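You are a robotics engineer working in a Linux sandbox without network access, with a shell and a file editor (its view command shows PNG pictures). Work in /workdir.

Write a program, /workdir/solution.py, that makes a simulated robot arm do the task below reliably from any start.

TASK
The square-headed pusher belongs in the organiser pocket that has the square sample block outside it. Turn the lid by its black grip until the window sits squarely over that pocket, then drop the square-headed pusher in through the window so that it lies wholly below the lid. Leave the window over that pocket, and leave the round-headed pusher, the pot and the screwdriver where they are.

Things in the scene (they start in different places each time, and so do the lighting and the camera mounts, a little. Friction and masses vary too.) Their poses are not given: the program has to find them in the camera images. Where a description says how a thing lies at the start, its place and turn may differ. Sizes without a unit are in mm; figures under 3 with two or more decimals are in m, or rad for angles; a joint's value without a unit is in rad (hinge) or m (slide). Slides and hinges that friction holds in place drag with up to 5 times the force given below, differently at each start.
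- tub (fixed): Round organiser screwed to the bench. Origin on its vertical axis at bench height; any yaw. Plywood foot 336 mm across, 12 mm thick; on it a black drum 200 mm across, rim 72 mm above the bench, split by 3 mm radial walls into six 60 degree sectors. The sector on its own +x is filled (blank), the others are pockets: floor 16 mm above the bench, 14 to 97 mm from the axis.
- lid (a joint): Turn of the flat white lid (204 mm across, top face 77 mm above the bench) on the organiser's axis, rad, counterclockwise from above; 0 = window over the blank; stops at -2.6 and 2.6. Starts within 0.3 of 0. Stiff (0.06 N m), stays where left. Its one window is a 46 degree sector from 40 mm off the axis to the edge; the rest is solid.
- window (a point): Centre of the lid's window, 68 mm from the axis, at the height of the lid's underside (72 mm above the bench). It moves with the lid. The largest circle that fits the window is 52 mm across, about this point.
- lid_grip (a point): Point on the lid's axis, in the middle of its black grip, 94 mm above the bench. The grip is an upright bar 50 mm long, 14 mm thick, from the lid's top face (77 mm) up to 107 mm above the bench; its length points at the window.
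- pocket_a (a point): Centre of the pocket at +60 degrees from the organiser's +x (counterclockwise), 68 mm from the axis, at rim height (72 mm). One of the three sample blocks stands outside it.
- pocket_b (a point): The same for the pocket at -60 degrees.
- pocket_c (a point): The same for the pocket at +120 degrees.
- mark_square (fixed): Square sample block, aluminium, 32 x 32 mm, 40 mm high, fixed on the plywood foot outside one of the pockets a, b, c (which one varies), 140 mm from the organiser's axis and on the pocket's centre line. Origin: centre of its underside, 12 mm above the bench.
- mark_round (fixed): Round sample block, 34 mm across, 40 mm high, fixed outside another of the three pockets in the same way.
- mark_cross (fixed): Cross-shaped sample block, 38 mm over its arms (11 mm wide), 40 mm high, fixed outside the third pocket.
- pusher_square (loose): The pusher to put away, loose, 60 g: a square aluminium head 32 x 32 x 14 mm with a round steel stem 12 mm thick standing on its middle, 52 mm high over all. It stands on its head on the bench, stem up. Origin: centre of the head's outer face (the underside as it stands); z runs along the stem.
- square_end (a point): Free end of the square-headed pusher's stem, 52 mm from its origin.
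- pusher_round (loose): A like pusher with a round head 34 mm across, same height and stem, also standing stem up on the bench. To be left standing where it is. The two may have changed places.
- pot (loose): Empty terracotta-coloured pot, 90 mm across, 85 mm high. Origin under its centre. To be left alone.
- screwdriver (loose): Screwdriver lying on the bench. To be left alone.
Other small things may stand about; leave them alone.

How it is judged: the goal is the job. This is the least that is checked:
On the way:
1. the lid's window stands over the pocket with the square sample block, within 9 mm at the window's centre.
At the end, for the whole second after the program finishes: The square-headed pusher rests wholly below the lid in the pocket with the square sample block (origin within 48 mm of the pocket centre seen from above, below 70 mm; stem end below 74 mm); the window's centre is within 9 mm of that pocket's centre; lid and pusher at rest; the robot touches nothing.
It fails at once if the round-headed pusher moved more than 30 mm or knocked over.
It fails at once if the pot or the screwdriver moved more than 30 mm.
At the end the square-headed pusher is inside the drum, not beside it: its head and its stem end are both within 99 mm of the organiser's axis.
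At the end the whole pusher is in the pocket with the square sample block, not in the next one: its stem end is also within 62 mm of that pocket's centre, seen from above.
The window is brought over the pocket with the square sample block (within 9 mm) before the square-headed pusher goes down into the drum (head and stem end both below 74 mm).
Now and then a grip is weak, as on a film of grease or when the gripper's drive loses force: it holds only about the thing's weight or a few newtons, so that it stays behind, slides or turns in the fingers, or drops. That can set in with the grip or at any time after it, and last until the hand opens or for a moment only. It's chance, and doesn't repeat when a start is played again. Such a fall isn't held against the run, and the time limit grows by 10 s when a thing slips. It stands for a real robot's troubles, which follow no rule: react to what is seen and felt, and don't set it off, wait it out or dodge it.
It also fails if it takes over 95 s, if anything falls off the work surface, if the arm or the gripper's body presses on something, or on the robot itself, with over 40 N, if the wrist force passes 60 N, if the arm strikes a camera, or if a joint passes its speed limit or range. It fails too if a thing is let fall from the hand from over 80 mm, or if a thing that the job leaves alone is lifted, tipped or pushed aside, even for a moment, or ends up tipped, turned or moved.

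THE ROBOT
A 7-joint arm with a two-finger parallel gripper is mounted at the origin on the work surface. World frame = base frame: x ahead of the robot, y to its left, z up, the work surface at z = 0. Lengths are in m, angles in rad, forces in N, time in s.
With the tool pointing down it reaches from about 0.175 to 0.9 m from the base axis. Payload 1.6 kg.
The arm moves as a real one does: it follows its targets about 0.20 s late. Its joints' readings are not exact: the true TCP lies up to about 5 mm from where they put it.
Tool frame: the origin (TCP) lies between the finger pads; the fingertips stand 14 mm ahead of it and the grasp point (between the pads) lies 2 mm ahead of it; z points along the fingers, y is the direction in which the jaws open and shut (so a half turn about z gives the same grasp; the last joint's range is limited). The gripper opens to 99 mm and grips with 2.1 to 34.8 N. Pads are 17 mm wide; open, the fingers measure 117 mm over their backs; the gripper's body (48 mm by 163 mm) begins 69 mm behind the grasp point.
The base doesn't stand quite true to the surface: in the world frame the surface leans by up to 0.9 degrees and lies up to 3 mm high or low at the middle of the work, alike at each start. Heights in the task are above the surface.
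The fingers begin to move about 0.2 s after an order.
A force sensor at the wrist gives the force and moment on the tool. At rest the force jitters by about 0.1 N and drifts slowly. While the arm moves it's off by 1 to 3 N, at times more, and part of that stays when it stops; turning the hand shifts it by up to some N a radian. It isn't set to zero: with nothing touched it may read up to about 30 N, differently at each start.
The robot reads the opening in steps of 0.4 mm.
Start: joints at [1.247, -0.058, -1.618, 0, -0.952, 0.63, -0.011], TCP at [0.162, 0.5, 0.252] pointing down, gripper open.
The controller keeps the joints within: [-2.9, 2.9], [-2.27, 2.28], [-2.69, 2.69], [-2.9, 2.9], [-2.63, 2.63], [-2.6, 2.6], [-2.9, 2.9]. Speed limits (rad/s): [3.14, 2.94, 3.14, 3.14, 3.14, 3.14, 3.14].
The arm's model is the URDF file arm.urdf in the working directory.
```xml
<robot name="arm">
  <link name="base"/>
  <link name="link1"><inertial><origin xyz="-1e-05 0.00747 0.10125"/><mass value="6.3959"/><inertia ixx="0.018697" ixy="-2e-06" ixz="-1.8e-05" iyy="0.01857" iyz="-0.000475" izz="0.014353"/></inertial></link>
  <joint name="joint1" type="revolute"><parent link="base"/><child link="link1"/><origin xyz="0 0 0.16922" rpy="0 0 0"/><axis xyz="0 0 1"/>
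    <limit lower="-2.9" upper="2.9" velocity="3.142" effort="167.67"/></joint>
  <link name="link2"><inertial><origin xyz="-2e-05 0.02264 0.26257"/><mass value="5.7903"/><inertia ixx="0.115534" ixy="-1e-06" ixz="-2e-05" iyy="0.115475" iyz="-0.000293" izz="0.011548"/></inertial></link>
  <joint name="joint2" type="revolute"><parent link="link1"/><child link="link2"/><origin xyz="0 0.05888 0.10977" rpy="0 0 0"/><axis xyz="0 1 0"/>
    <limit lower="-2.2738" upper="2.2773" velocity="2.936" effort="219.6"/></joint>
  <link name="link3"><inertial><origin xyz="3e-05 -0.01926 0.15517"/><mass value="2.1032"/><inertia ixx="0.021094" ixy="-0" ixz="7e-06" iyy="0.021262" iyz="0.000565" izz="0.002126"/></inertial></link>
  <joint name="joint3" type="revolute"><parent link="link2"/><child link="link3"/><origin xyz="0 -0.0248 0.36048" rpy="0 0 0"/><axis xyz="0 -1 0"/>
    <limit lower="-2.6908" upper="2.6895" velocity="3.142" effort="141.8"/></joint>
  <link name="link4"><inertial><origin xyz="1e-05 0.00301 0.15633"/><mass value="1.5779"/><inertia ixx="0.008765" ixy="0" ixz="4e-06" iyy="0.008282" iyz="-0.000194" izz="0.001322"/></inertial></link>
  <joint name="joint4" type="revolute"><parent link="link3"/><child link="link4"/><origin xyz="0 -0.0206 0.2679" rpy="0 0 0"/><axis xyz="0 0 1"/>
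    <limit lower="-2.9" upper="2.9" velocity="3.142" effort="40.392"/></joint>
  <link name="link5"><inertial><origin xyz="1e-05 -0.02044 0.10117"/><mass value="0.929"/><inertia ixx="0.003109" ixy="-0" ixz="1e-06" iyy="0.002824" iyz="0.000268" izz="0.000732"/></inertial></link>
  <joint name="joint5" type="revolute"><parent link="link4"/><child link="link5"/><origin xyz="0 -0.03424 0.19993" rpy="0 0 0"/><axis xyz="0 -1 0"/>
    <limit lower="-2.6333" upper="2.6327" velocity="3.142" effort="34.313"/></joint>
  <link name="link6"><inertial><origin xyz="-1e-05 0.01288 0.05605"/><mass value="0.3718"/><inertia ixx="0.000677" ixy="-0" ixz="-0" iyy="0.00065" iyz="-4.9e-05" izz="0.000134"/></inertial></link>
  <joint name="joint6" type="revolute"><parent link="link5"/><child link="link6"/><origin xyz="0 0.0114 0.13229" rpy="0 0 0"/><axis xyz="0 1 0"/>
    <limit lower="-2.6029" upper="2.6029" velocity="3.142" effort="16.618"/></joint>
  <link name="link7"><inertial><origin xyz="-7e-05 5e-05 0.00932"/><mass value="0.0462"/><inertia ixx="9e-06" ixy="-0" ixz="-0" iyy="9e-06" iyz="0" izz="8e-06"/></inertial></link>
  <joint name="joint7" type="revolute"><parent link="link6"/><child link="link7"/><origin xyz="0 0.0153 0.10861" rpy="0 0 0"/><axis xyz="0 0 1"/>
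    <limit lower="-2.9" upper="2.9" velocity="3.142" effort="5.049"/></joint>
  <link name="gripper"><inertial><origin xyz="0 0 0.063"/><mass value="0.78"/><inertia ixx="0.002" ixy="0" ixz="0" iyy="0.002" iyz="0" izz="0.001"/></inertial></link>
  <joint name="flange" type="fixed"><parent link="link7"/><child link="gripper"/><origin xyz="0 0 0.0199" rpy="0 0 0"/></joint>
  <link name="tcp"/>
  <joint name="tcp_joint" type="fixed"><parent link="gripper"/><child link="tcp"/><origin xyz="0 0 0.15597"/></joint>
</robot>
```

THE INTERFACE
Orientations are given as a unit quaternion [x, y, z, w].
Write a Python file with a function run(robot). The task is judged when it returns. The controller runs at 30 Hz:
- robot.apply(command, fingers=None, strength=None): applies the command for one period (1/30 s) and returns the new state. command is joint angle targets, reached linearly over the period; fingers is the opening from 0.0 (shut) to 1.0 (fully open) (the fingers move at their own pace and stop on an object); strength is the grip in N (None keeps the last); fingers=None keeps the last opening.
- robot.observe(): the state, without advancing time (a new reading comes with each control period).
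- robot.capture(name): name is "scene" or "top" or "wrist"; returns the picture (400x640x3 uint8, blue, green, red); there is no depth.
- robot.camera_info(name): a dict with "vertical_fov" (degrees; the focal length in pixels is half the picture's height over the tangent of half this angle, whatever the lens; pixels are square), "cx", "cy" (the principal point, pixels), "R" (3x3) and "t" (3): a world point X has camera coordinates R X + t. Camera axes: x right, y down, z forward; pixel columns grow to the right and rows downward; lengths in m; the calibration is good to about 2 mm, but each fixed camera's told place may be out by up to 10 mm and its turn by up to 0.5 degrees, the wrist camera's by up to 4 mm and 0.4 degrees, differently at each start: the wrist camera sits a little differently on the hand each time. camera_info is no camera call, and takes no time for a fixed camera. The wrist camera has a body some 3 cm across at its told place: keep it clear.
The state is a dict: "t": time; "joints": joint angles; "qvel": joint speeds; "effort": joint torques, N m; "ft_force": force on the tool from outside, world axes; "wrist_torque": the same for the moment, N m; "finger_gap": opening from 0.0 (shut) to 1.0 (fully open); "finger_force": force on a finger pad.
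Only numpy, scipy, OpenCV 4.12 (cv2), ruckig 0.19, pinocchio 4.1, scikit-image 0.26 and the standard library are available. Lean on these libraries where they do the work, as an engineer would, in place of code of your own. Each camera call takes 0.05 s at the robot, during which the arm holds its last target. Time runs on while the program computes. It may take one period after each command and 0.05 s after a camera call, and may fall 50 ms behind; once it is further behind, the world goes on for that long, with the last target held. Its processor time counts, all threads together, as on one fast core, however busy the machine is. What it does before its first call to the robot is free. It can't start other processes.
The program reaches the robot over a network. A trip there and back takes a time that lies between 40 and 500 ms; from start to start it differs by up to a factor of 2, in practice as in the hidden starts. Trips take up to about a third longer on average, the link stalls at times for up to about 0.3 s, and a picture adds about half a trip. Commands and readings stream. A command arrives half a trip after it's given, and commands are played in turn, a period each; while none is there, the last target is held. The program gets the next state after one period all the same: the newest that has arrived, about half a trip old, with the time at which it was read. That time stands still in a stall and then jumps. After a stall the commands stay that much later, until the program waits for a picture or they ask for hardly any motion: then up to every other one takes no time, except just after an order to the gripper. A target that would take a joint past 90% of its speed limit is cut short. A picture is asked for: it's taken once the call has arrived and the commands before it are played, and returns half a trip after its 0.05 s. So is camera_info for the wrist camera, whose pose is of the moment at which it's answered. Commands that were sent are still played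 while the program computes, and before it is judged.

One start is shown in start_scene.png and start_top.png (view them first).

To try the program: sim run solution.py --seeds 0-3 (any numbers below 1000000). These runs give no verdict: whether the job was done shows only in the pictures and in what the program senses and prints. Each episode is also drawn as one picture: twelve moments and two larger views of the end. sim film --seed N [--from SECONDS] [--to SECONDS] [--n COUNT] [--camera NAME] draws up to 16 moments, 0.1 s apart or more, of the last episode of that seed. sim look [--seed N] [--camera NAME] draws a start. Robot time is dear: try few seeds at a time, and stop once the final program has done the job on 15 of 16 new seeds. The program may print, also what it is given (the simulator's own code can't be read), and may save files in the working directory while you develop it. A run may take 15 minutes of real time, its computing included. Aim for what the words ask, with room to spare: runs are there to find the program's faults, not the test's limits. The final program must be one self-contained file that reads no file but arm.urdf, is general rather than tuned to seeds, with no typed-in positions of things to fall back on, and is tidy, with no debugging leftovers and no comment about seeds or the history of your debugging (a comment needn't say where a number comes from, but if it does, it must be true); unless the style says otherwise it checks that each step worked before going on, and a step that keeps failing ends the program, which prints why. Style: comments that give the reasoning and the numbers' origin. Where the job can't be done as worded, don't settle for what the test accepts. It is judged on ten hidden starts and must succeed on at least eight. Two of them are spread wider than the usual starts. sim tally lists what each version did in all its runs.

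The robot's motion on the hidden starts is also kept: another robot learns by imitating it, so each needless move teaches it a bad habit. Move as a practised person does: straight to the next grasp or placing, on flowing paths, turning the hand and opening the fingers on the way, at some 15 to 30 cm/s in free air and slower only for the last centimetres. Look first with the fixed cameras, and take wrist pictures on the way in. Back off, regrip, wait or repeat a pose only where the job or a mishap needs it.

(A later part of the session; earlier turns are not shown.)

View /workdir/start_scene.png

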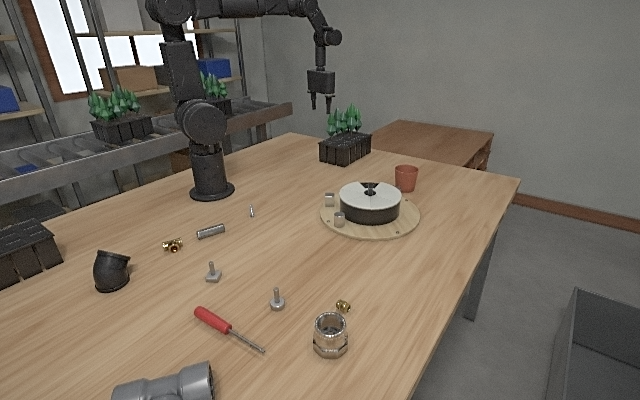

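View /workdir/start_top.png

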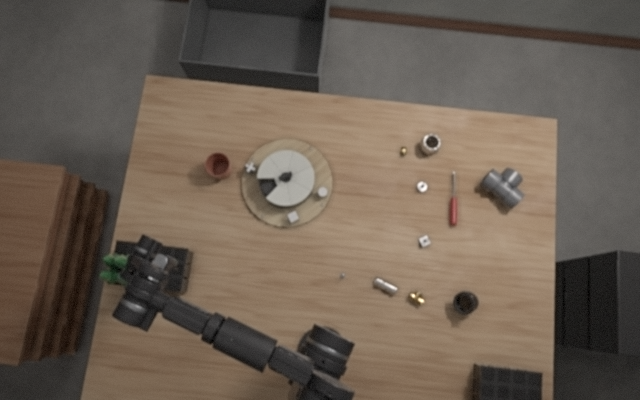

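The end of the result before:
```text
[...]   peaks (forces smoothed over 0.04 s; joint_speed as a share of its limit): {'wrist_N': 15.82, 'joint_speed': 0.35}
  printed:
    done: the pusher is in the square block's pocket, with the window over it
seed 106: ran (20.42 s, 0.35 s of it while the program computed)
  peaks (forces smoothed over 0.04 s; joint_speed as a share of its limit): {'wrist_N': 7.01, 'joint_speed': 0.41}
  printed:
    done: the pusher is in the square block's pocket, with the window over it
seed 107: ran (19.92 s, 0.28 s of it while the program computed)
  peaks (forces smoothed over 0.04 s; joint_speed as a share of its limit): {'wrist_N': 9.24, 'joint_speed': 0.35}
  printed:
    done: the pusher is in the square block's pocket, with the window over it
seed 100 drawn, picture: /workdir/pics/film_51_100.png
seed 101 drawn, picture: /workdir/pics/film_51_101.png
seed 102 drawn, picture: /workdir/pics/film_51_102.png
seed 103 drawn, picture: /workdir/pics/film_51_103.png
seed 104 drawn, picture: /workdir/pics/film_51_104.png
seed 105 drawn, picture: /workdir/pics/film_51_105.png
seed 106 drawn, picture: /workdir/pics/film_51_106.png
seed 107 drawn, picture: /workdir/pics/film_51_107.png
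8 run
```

```bash
cd /workdir; sim run solution.py --seeds 108-115; python3 - <<'E'
import cv2,numpy as np,glob
for n,r in enumerate((range(100,108),range(108,116))):
    ims=[cv2.imread(glob.glob(f'/workdir/pics/film_*_{s}.png')[0])[675:] for s in r]
    cv2.imwrite(f'/tmp/e{n}.png',cv2.resize(np.vstack([np.hstack(ims[i:i+2]) for i in range(0,8,2)]),None,fx=.8,fy=.8,interpolation=cv2.INTER_AREA))
E
```

View /tmp/e0.png

View /tmp/e1.png

View /workdir/pics/film_51_103.png

```text
seed 108: ran (20.03 s, 0.59 s of it while the program computed)
  peaks (forces smoothed over 0.04 s; joint_speed as a share of its limit): {'wrist_N': 6.9, 'joint_speed': 0.35}
  printed:
    done: the pusher is in the square block's pocket, with the window over it
seed 109: ran (20.97 s, 0.4 s of it while the program computed)
  peaks (forces smoothed over 0.04 s; joint_speed as a share of its limit): {'wrist_N': 6.87, 'joint_speed': 0.35}
  printed:
    done: the pusher is in the square block's pocket, with the window over it
seed 110: ran (19.82 s, 0.35 s of it while the program computed)
  peaks (forces smoothed over 0.04 s; joint_speed as a share of its limit): {'wrist_N': 13.23, 'joint_speed': 0.35}
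  printed:
    done: the pusher is in the square block's pocket, with the window over it
seed 111: ran (19.52 s, 0.26 s of it while the program computed)
  peaks (forces smoothed over 0.04 s; joint_speed as a share of its limit): {'wrist_N': 14.26, 'joint_speed': 0.35}
  printed:
    done: the pusher is in the square block's pocket, with the window over it
seed 112: ran (20.72 s, 0.33 s of it while the program computed)
  peaks (forces smoothed over 0.04 s; joint_speed as a share of its limit): {'wrist_N': 7.74, 'joint_speed': 0.35}
  printed:
    done: the pusher is in the square block's pocket, with the window over it
seed 113: ran (22.06 s, 0.87 s of it while the program computed)
  peaks (forces smoothed over 0.04 s; joint_speed as a share of its limit): {'wrist_N': 12.19, 'joint_speed': 0.35}
  printed:
    done: the pusher is in the square block's pocket, with the window over it
seed 114: ran (21.16 s, 0.36 s of it while the program computed)
  peaks (forces smoothed over 0.04 s; joint_speed as a share of its limit): {'wrist_N': 7.33, 'joint_speed': 0.35}
  printed:
    done: the pusher is in the square block's pocket, with the window over it
seed 115: ran (20.0 s, 0.23 s of it while the program computed)
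  peaks (forces smoothed over 0.04 s; joint_speed as a share of its limit): {'wrist_N': 9.51, 'joint_speed': 0.36}
  printed:
    done: the pusher is in the square block's pocket, with the window over it
seed 108 drawn, picture: /workdir/pics/film_59_108.png
seed 109 drawn, picture: /workdir/pics/film_59_109.png
seed 110 drawn, picture: /workdir/pics/film_59_110.png
seed 111 drawn, picture: /workdir/pics/film_59_111.png
seed 112 drawn, picture: /workdir/pics/film_59_112.png
seed 113 drawn, picture: /workdir/pics/film_59_113.png
seed 114 drawn, picture: /workdir/pics/film_59_114.png
seed 115 drawn, picture: /workdir/pics/film_59_115.png
8 run
```

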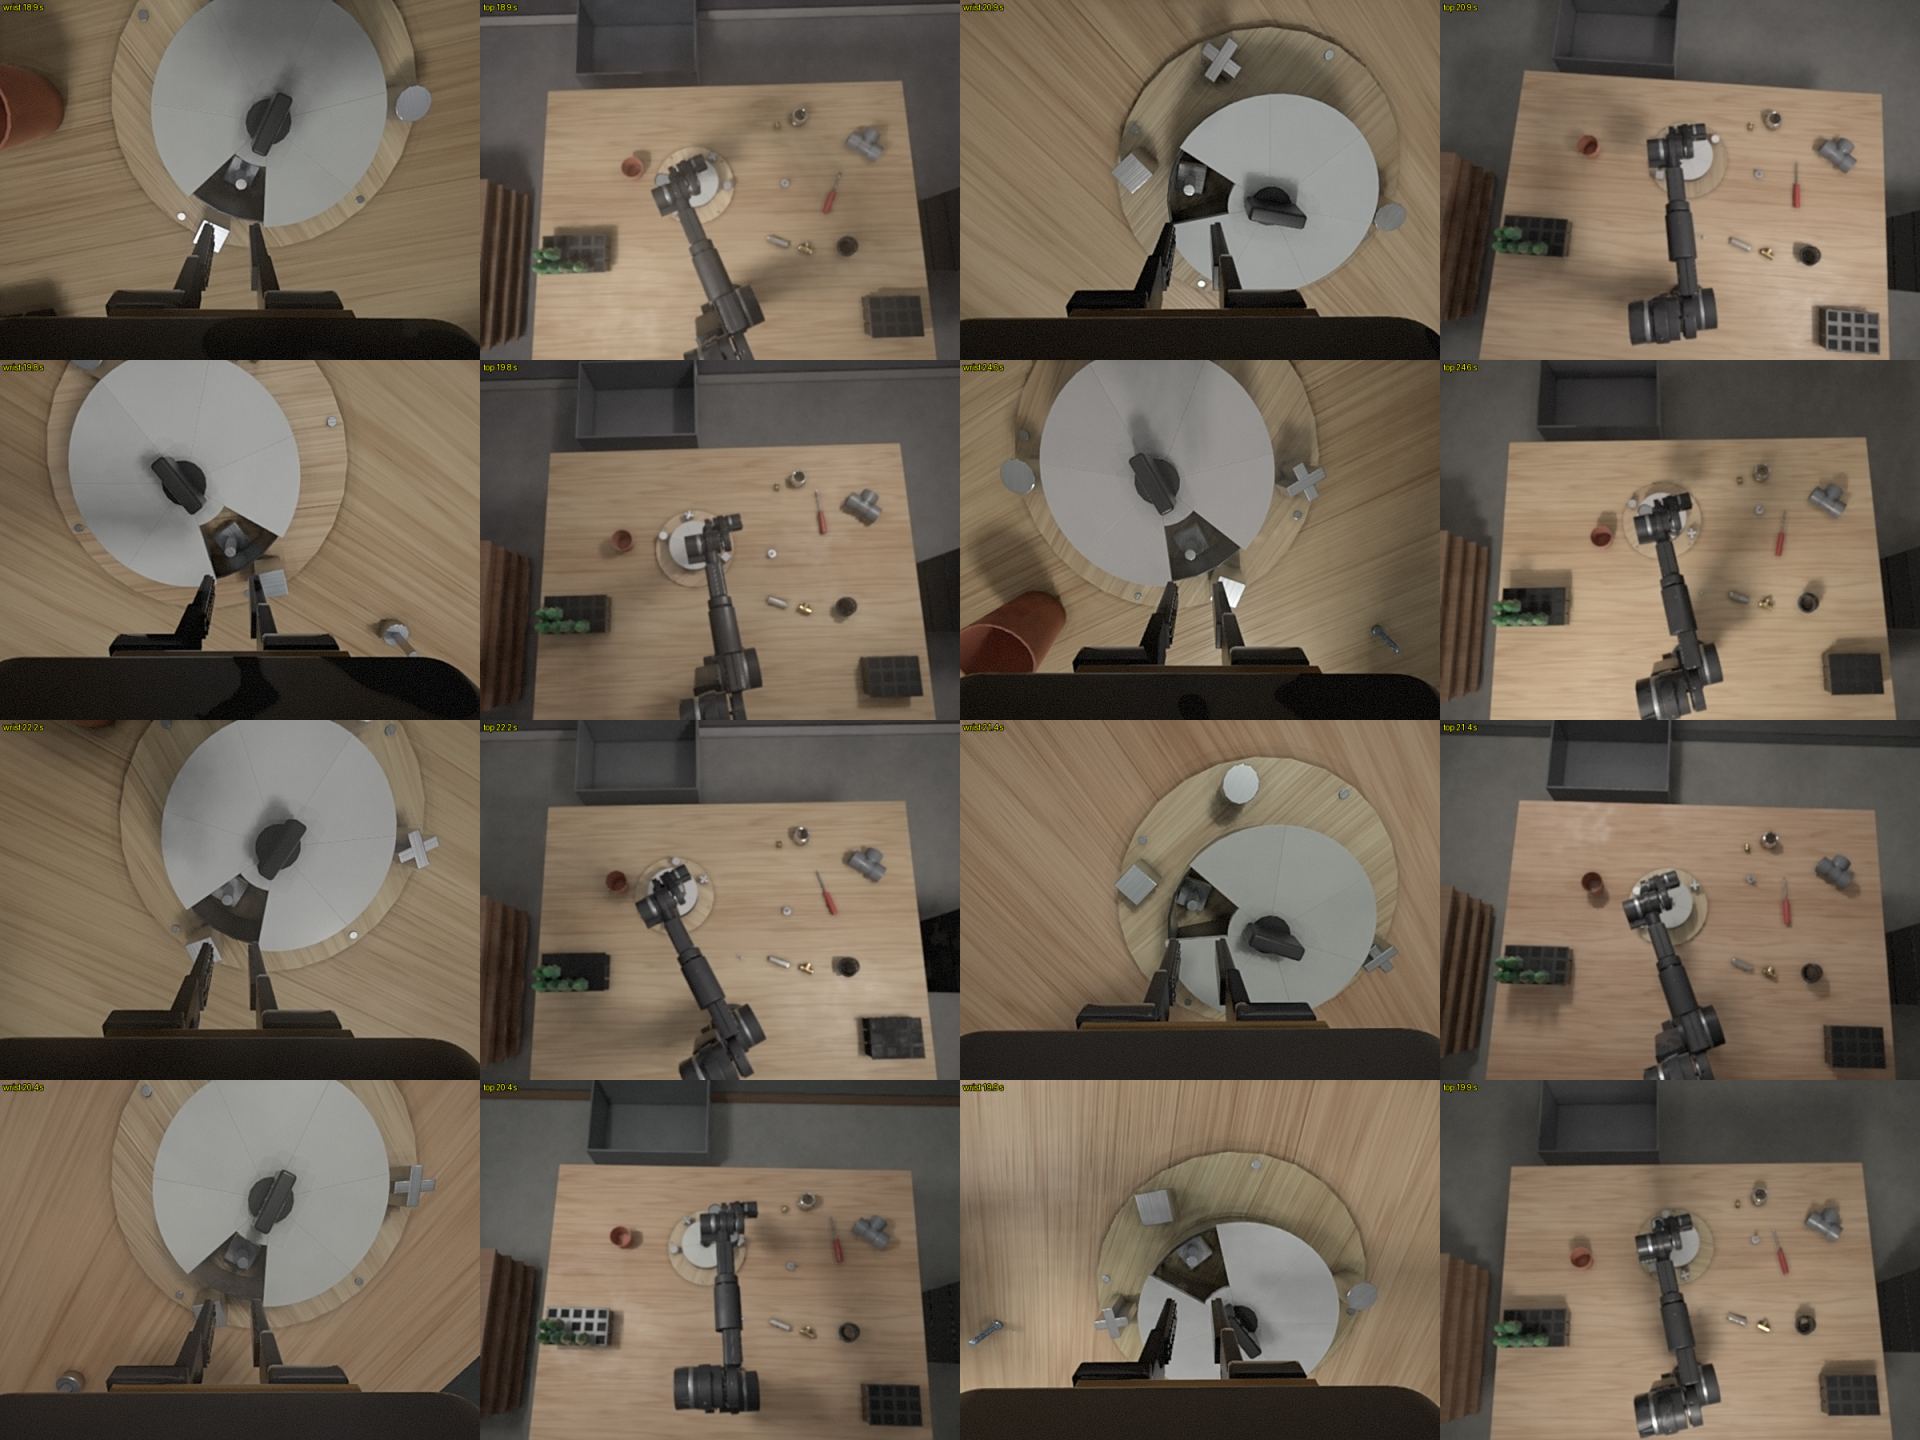

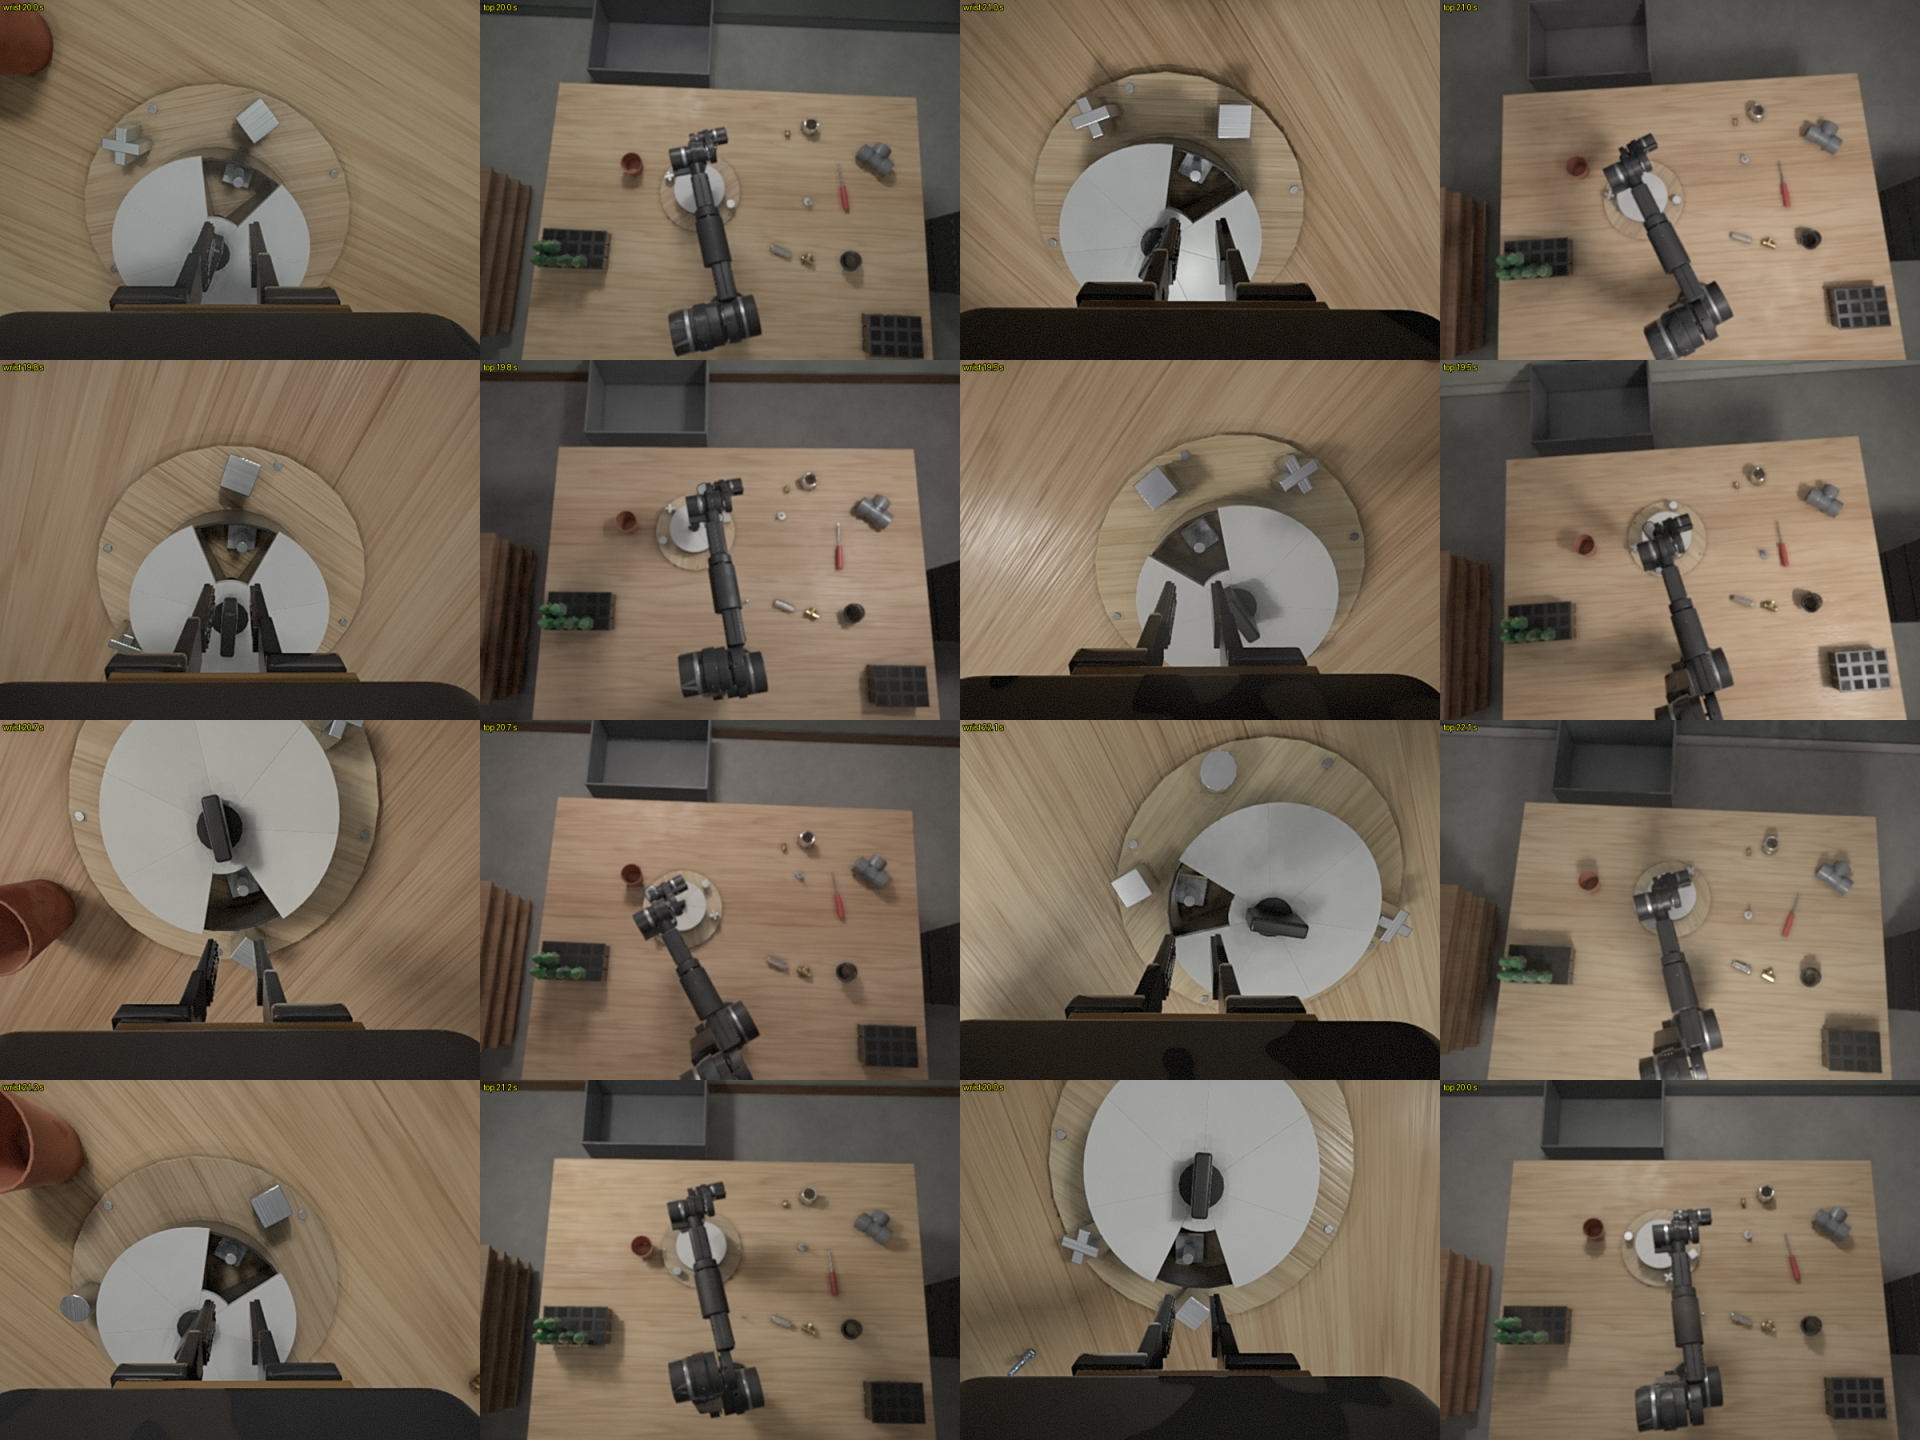

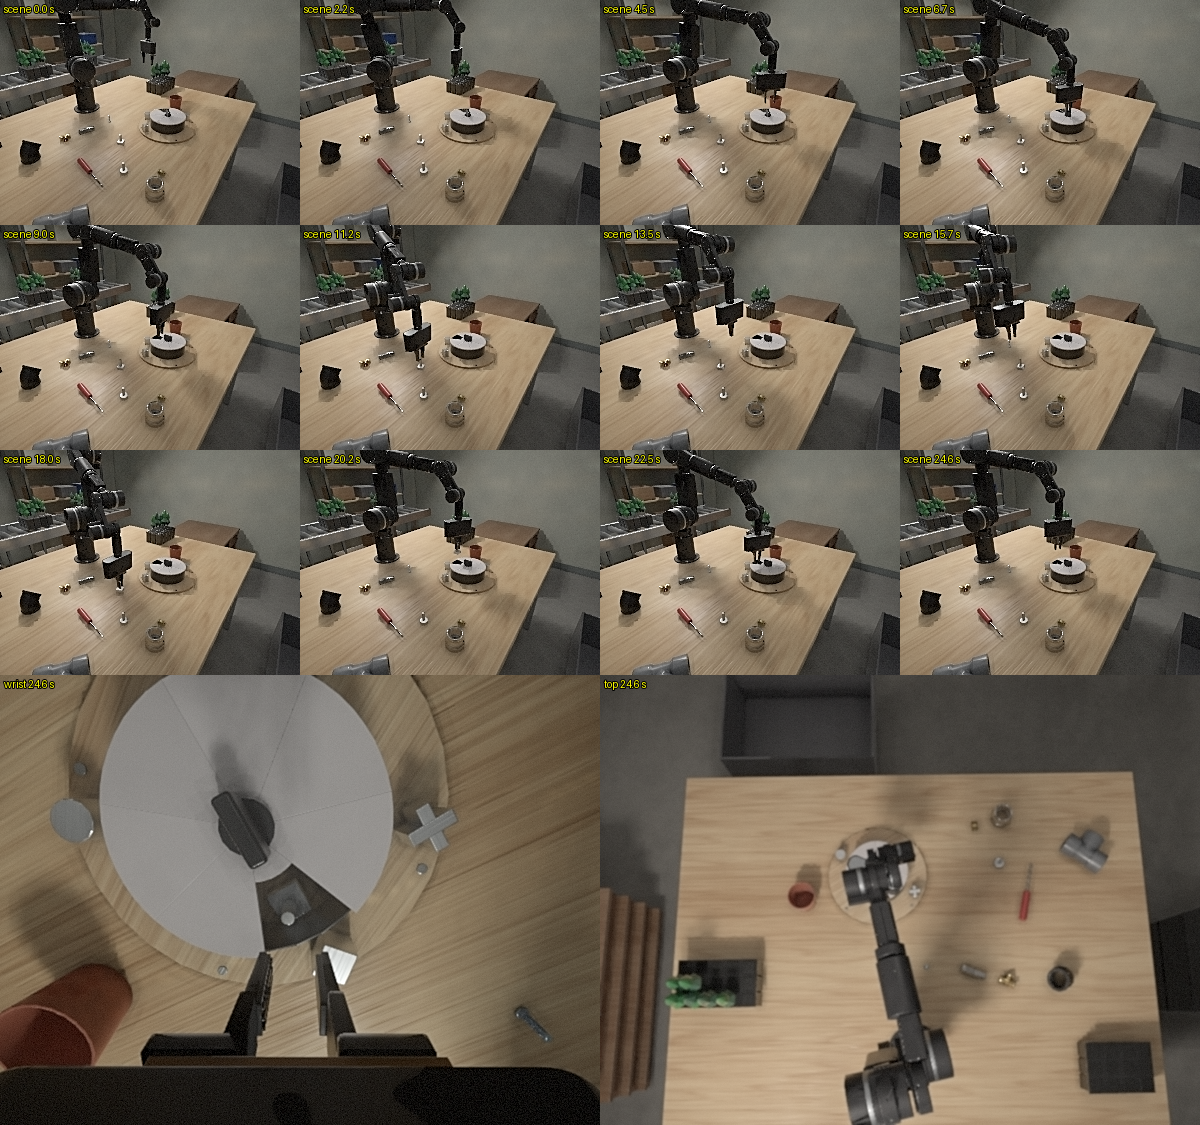

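```bash
cd /workdir; sim tally | tail -20; grep -n 'open(\|print(' solution.py | grep -v 'arm.open\|def open'
```

```text
version 1, dev/probe.py: 2 runs, on seeds 0-1; peak wrist force 0 N, highest fall 0 mm, largest shift of a thing to be left alone 0 mm
version 2, dev/probe.py: 12 runs, on seeds 2-13; peak wrist force 0 N, highest fall 0 mm, largest shift of a thing to be left alone 0 mm
version 3, dev/gather.py: 4 runs, on seeds 0-3; peak wrist force 1 N, highest fall 0 mm, largest shift of a thing to be left alone 0 mm
version 4, dev/rec.py: 3 runs, on seeds 0-2; peak wrist force 12 N, highest fall 2 mm, largest shift of a thing to be left alone 0 mm
version 5, dev/rec.py: 4 runs, on seeds 3-6; peak wrist force 14 N, highest fall 84 mm, largest shift of a thing to be left alone 0 mm
version 6, dev/rec.py: 6 runs, on seeds 5,7-11; peak wrist force 13 N, highest fall 19 mm, largest shift of a thing to be left alone 0 mm
version 7, dev/rec.py: 4 runs, on seeds 12-15; peak wrist force 8 N, highest fall 93 mm, largest shift of a thing to be left alone 0 mm
version 8, dev/rec.py: 1 runs, on seeds 16; peak wrist force 8 N, highest fall 7 mm, largest shift of a thing to be left alone 0 mm
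version 9, dev/rec.py: 4 runs, on seeds 0-2,17; peak wrist force 12 N, highest fall 19 mm, largest shift of a thing to be left alone 0 mm
version 10, dev/rec.py: 2 runs, on seeds 4,18; peak wrist force 9 N, highest fall 90 mm, largest shift of a thing to be left alone 0 mm
version 11, dev/rec.py: 1 runs, on seeds 2; peak wrist force 8 N, highest fall 12 mm, largest shift of a thing to be left alone 0 mm
version 12, solution.py as it stands: 16 runs, on seeds 100-115; peak wrist force 17 N, highest fall 21 mm, largest shift of a thing to be left alone 0 mm
927:            print(f"the window is {np.degrees(self.window_error()):.0f} degrees off; turning again")
1070:            print("the grip on the stem is weak; gripping again")
1208:                print("the pusher did not come along or slipped out; looking for it")
1220:            print("the lid has been moved; turning it back")
1232:        print("done: the pusher is in the square block's pocket, with the window over it")
1234:        print(f"stopped: {reason}")
```

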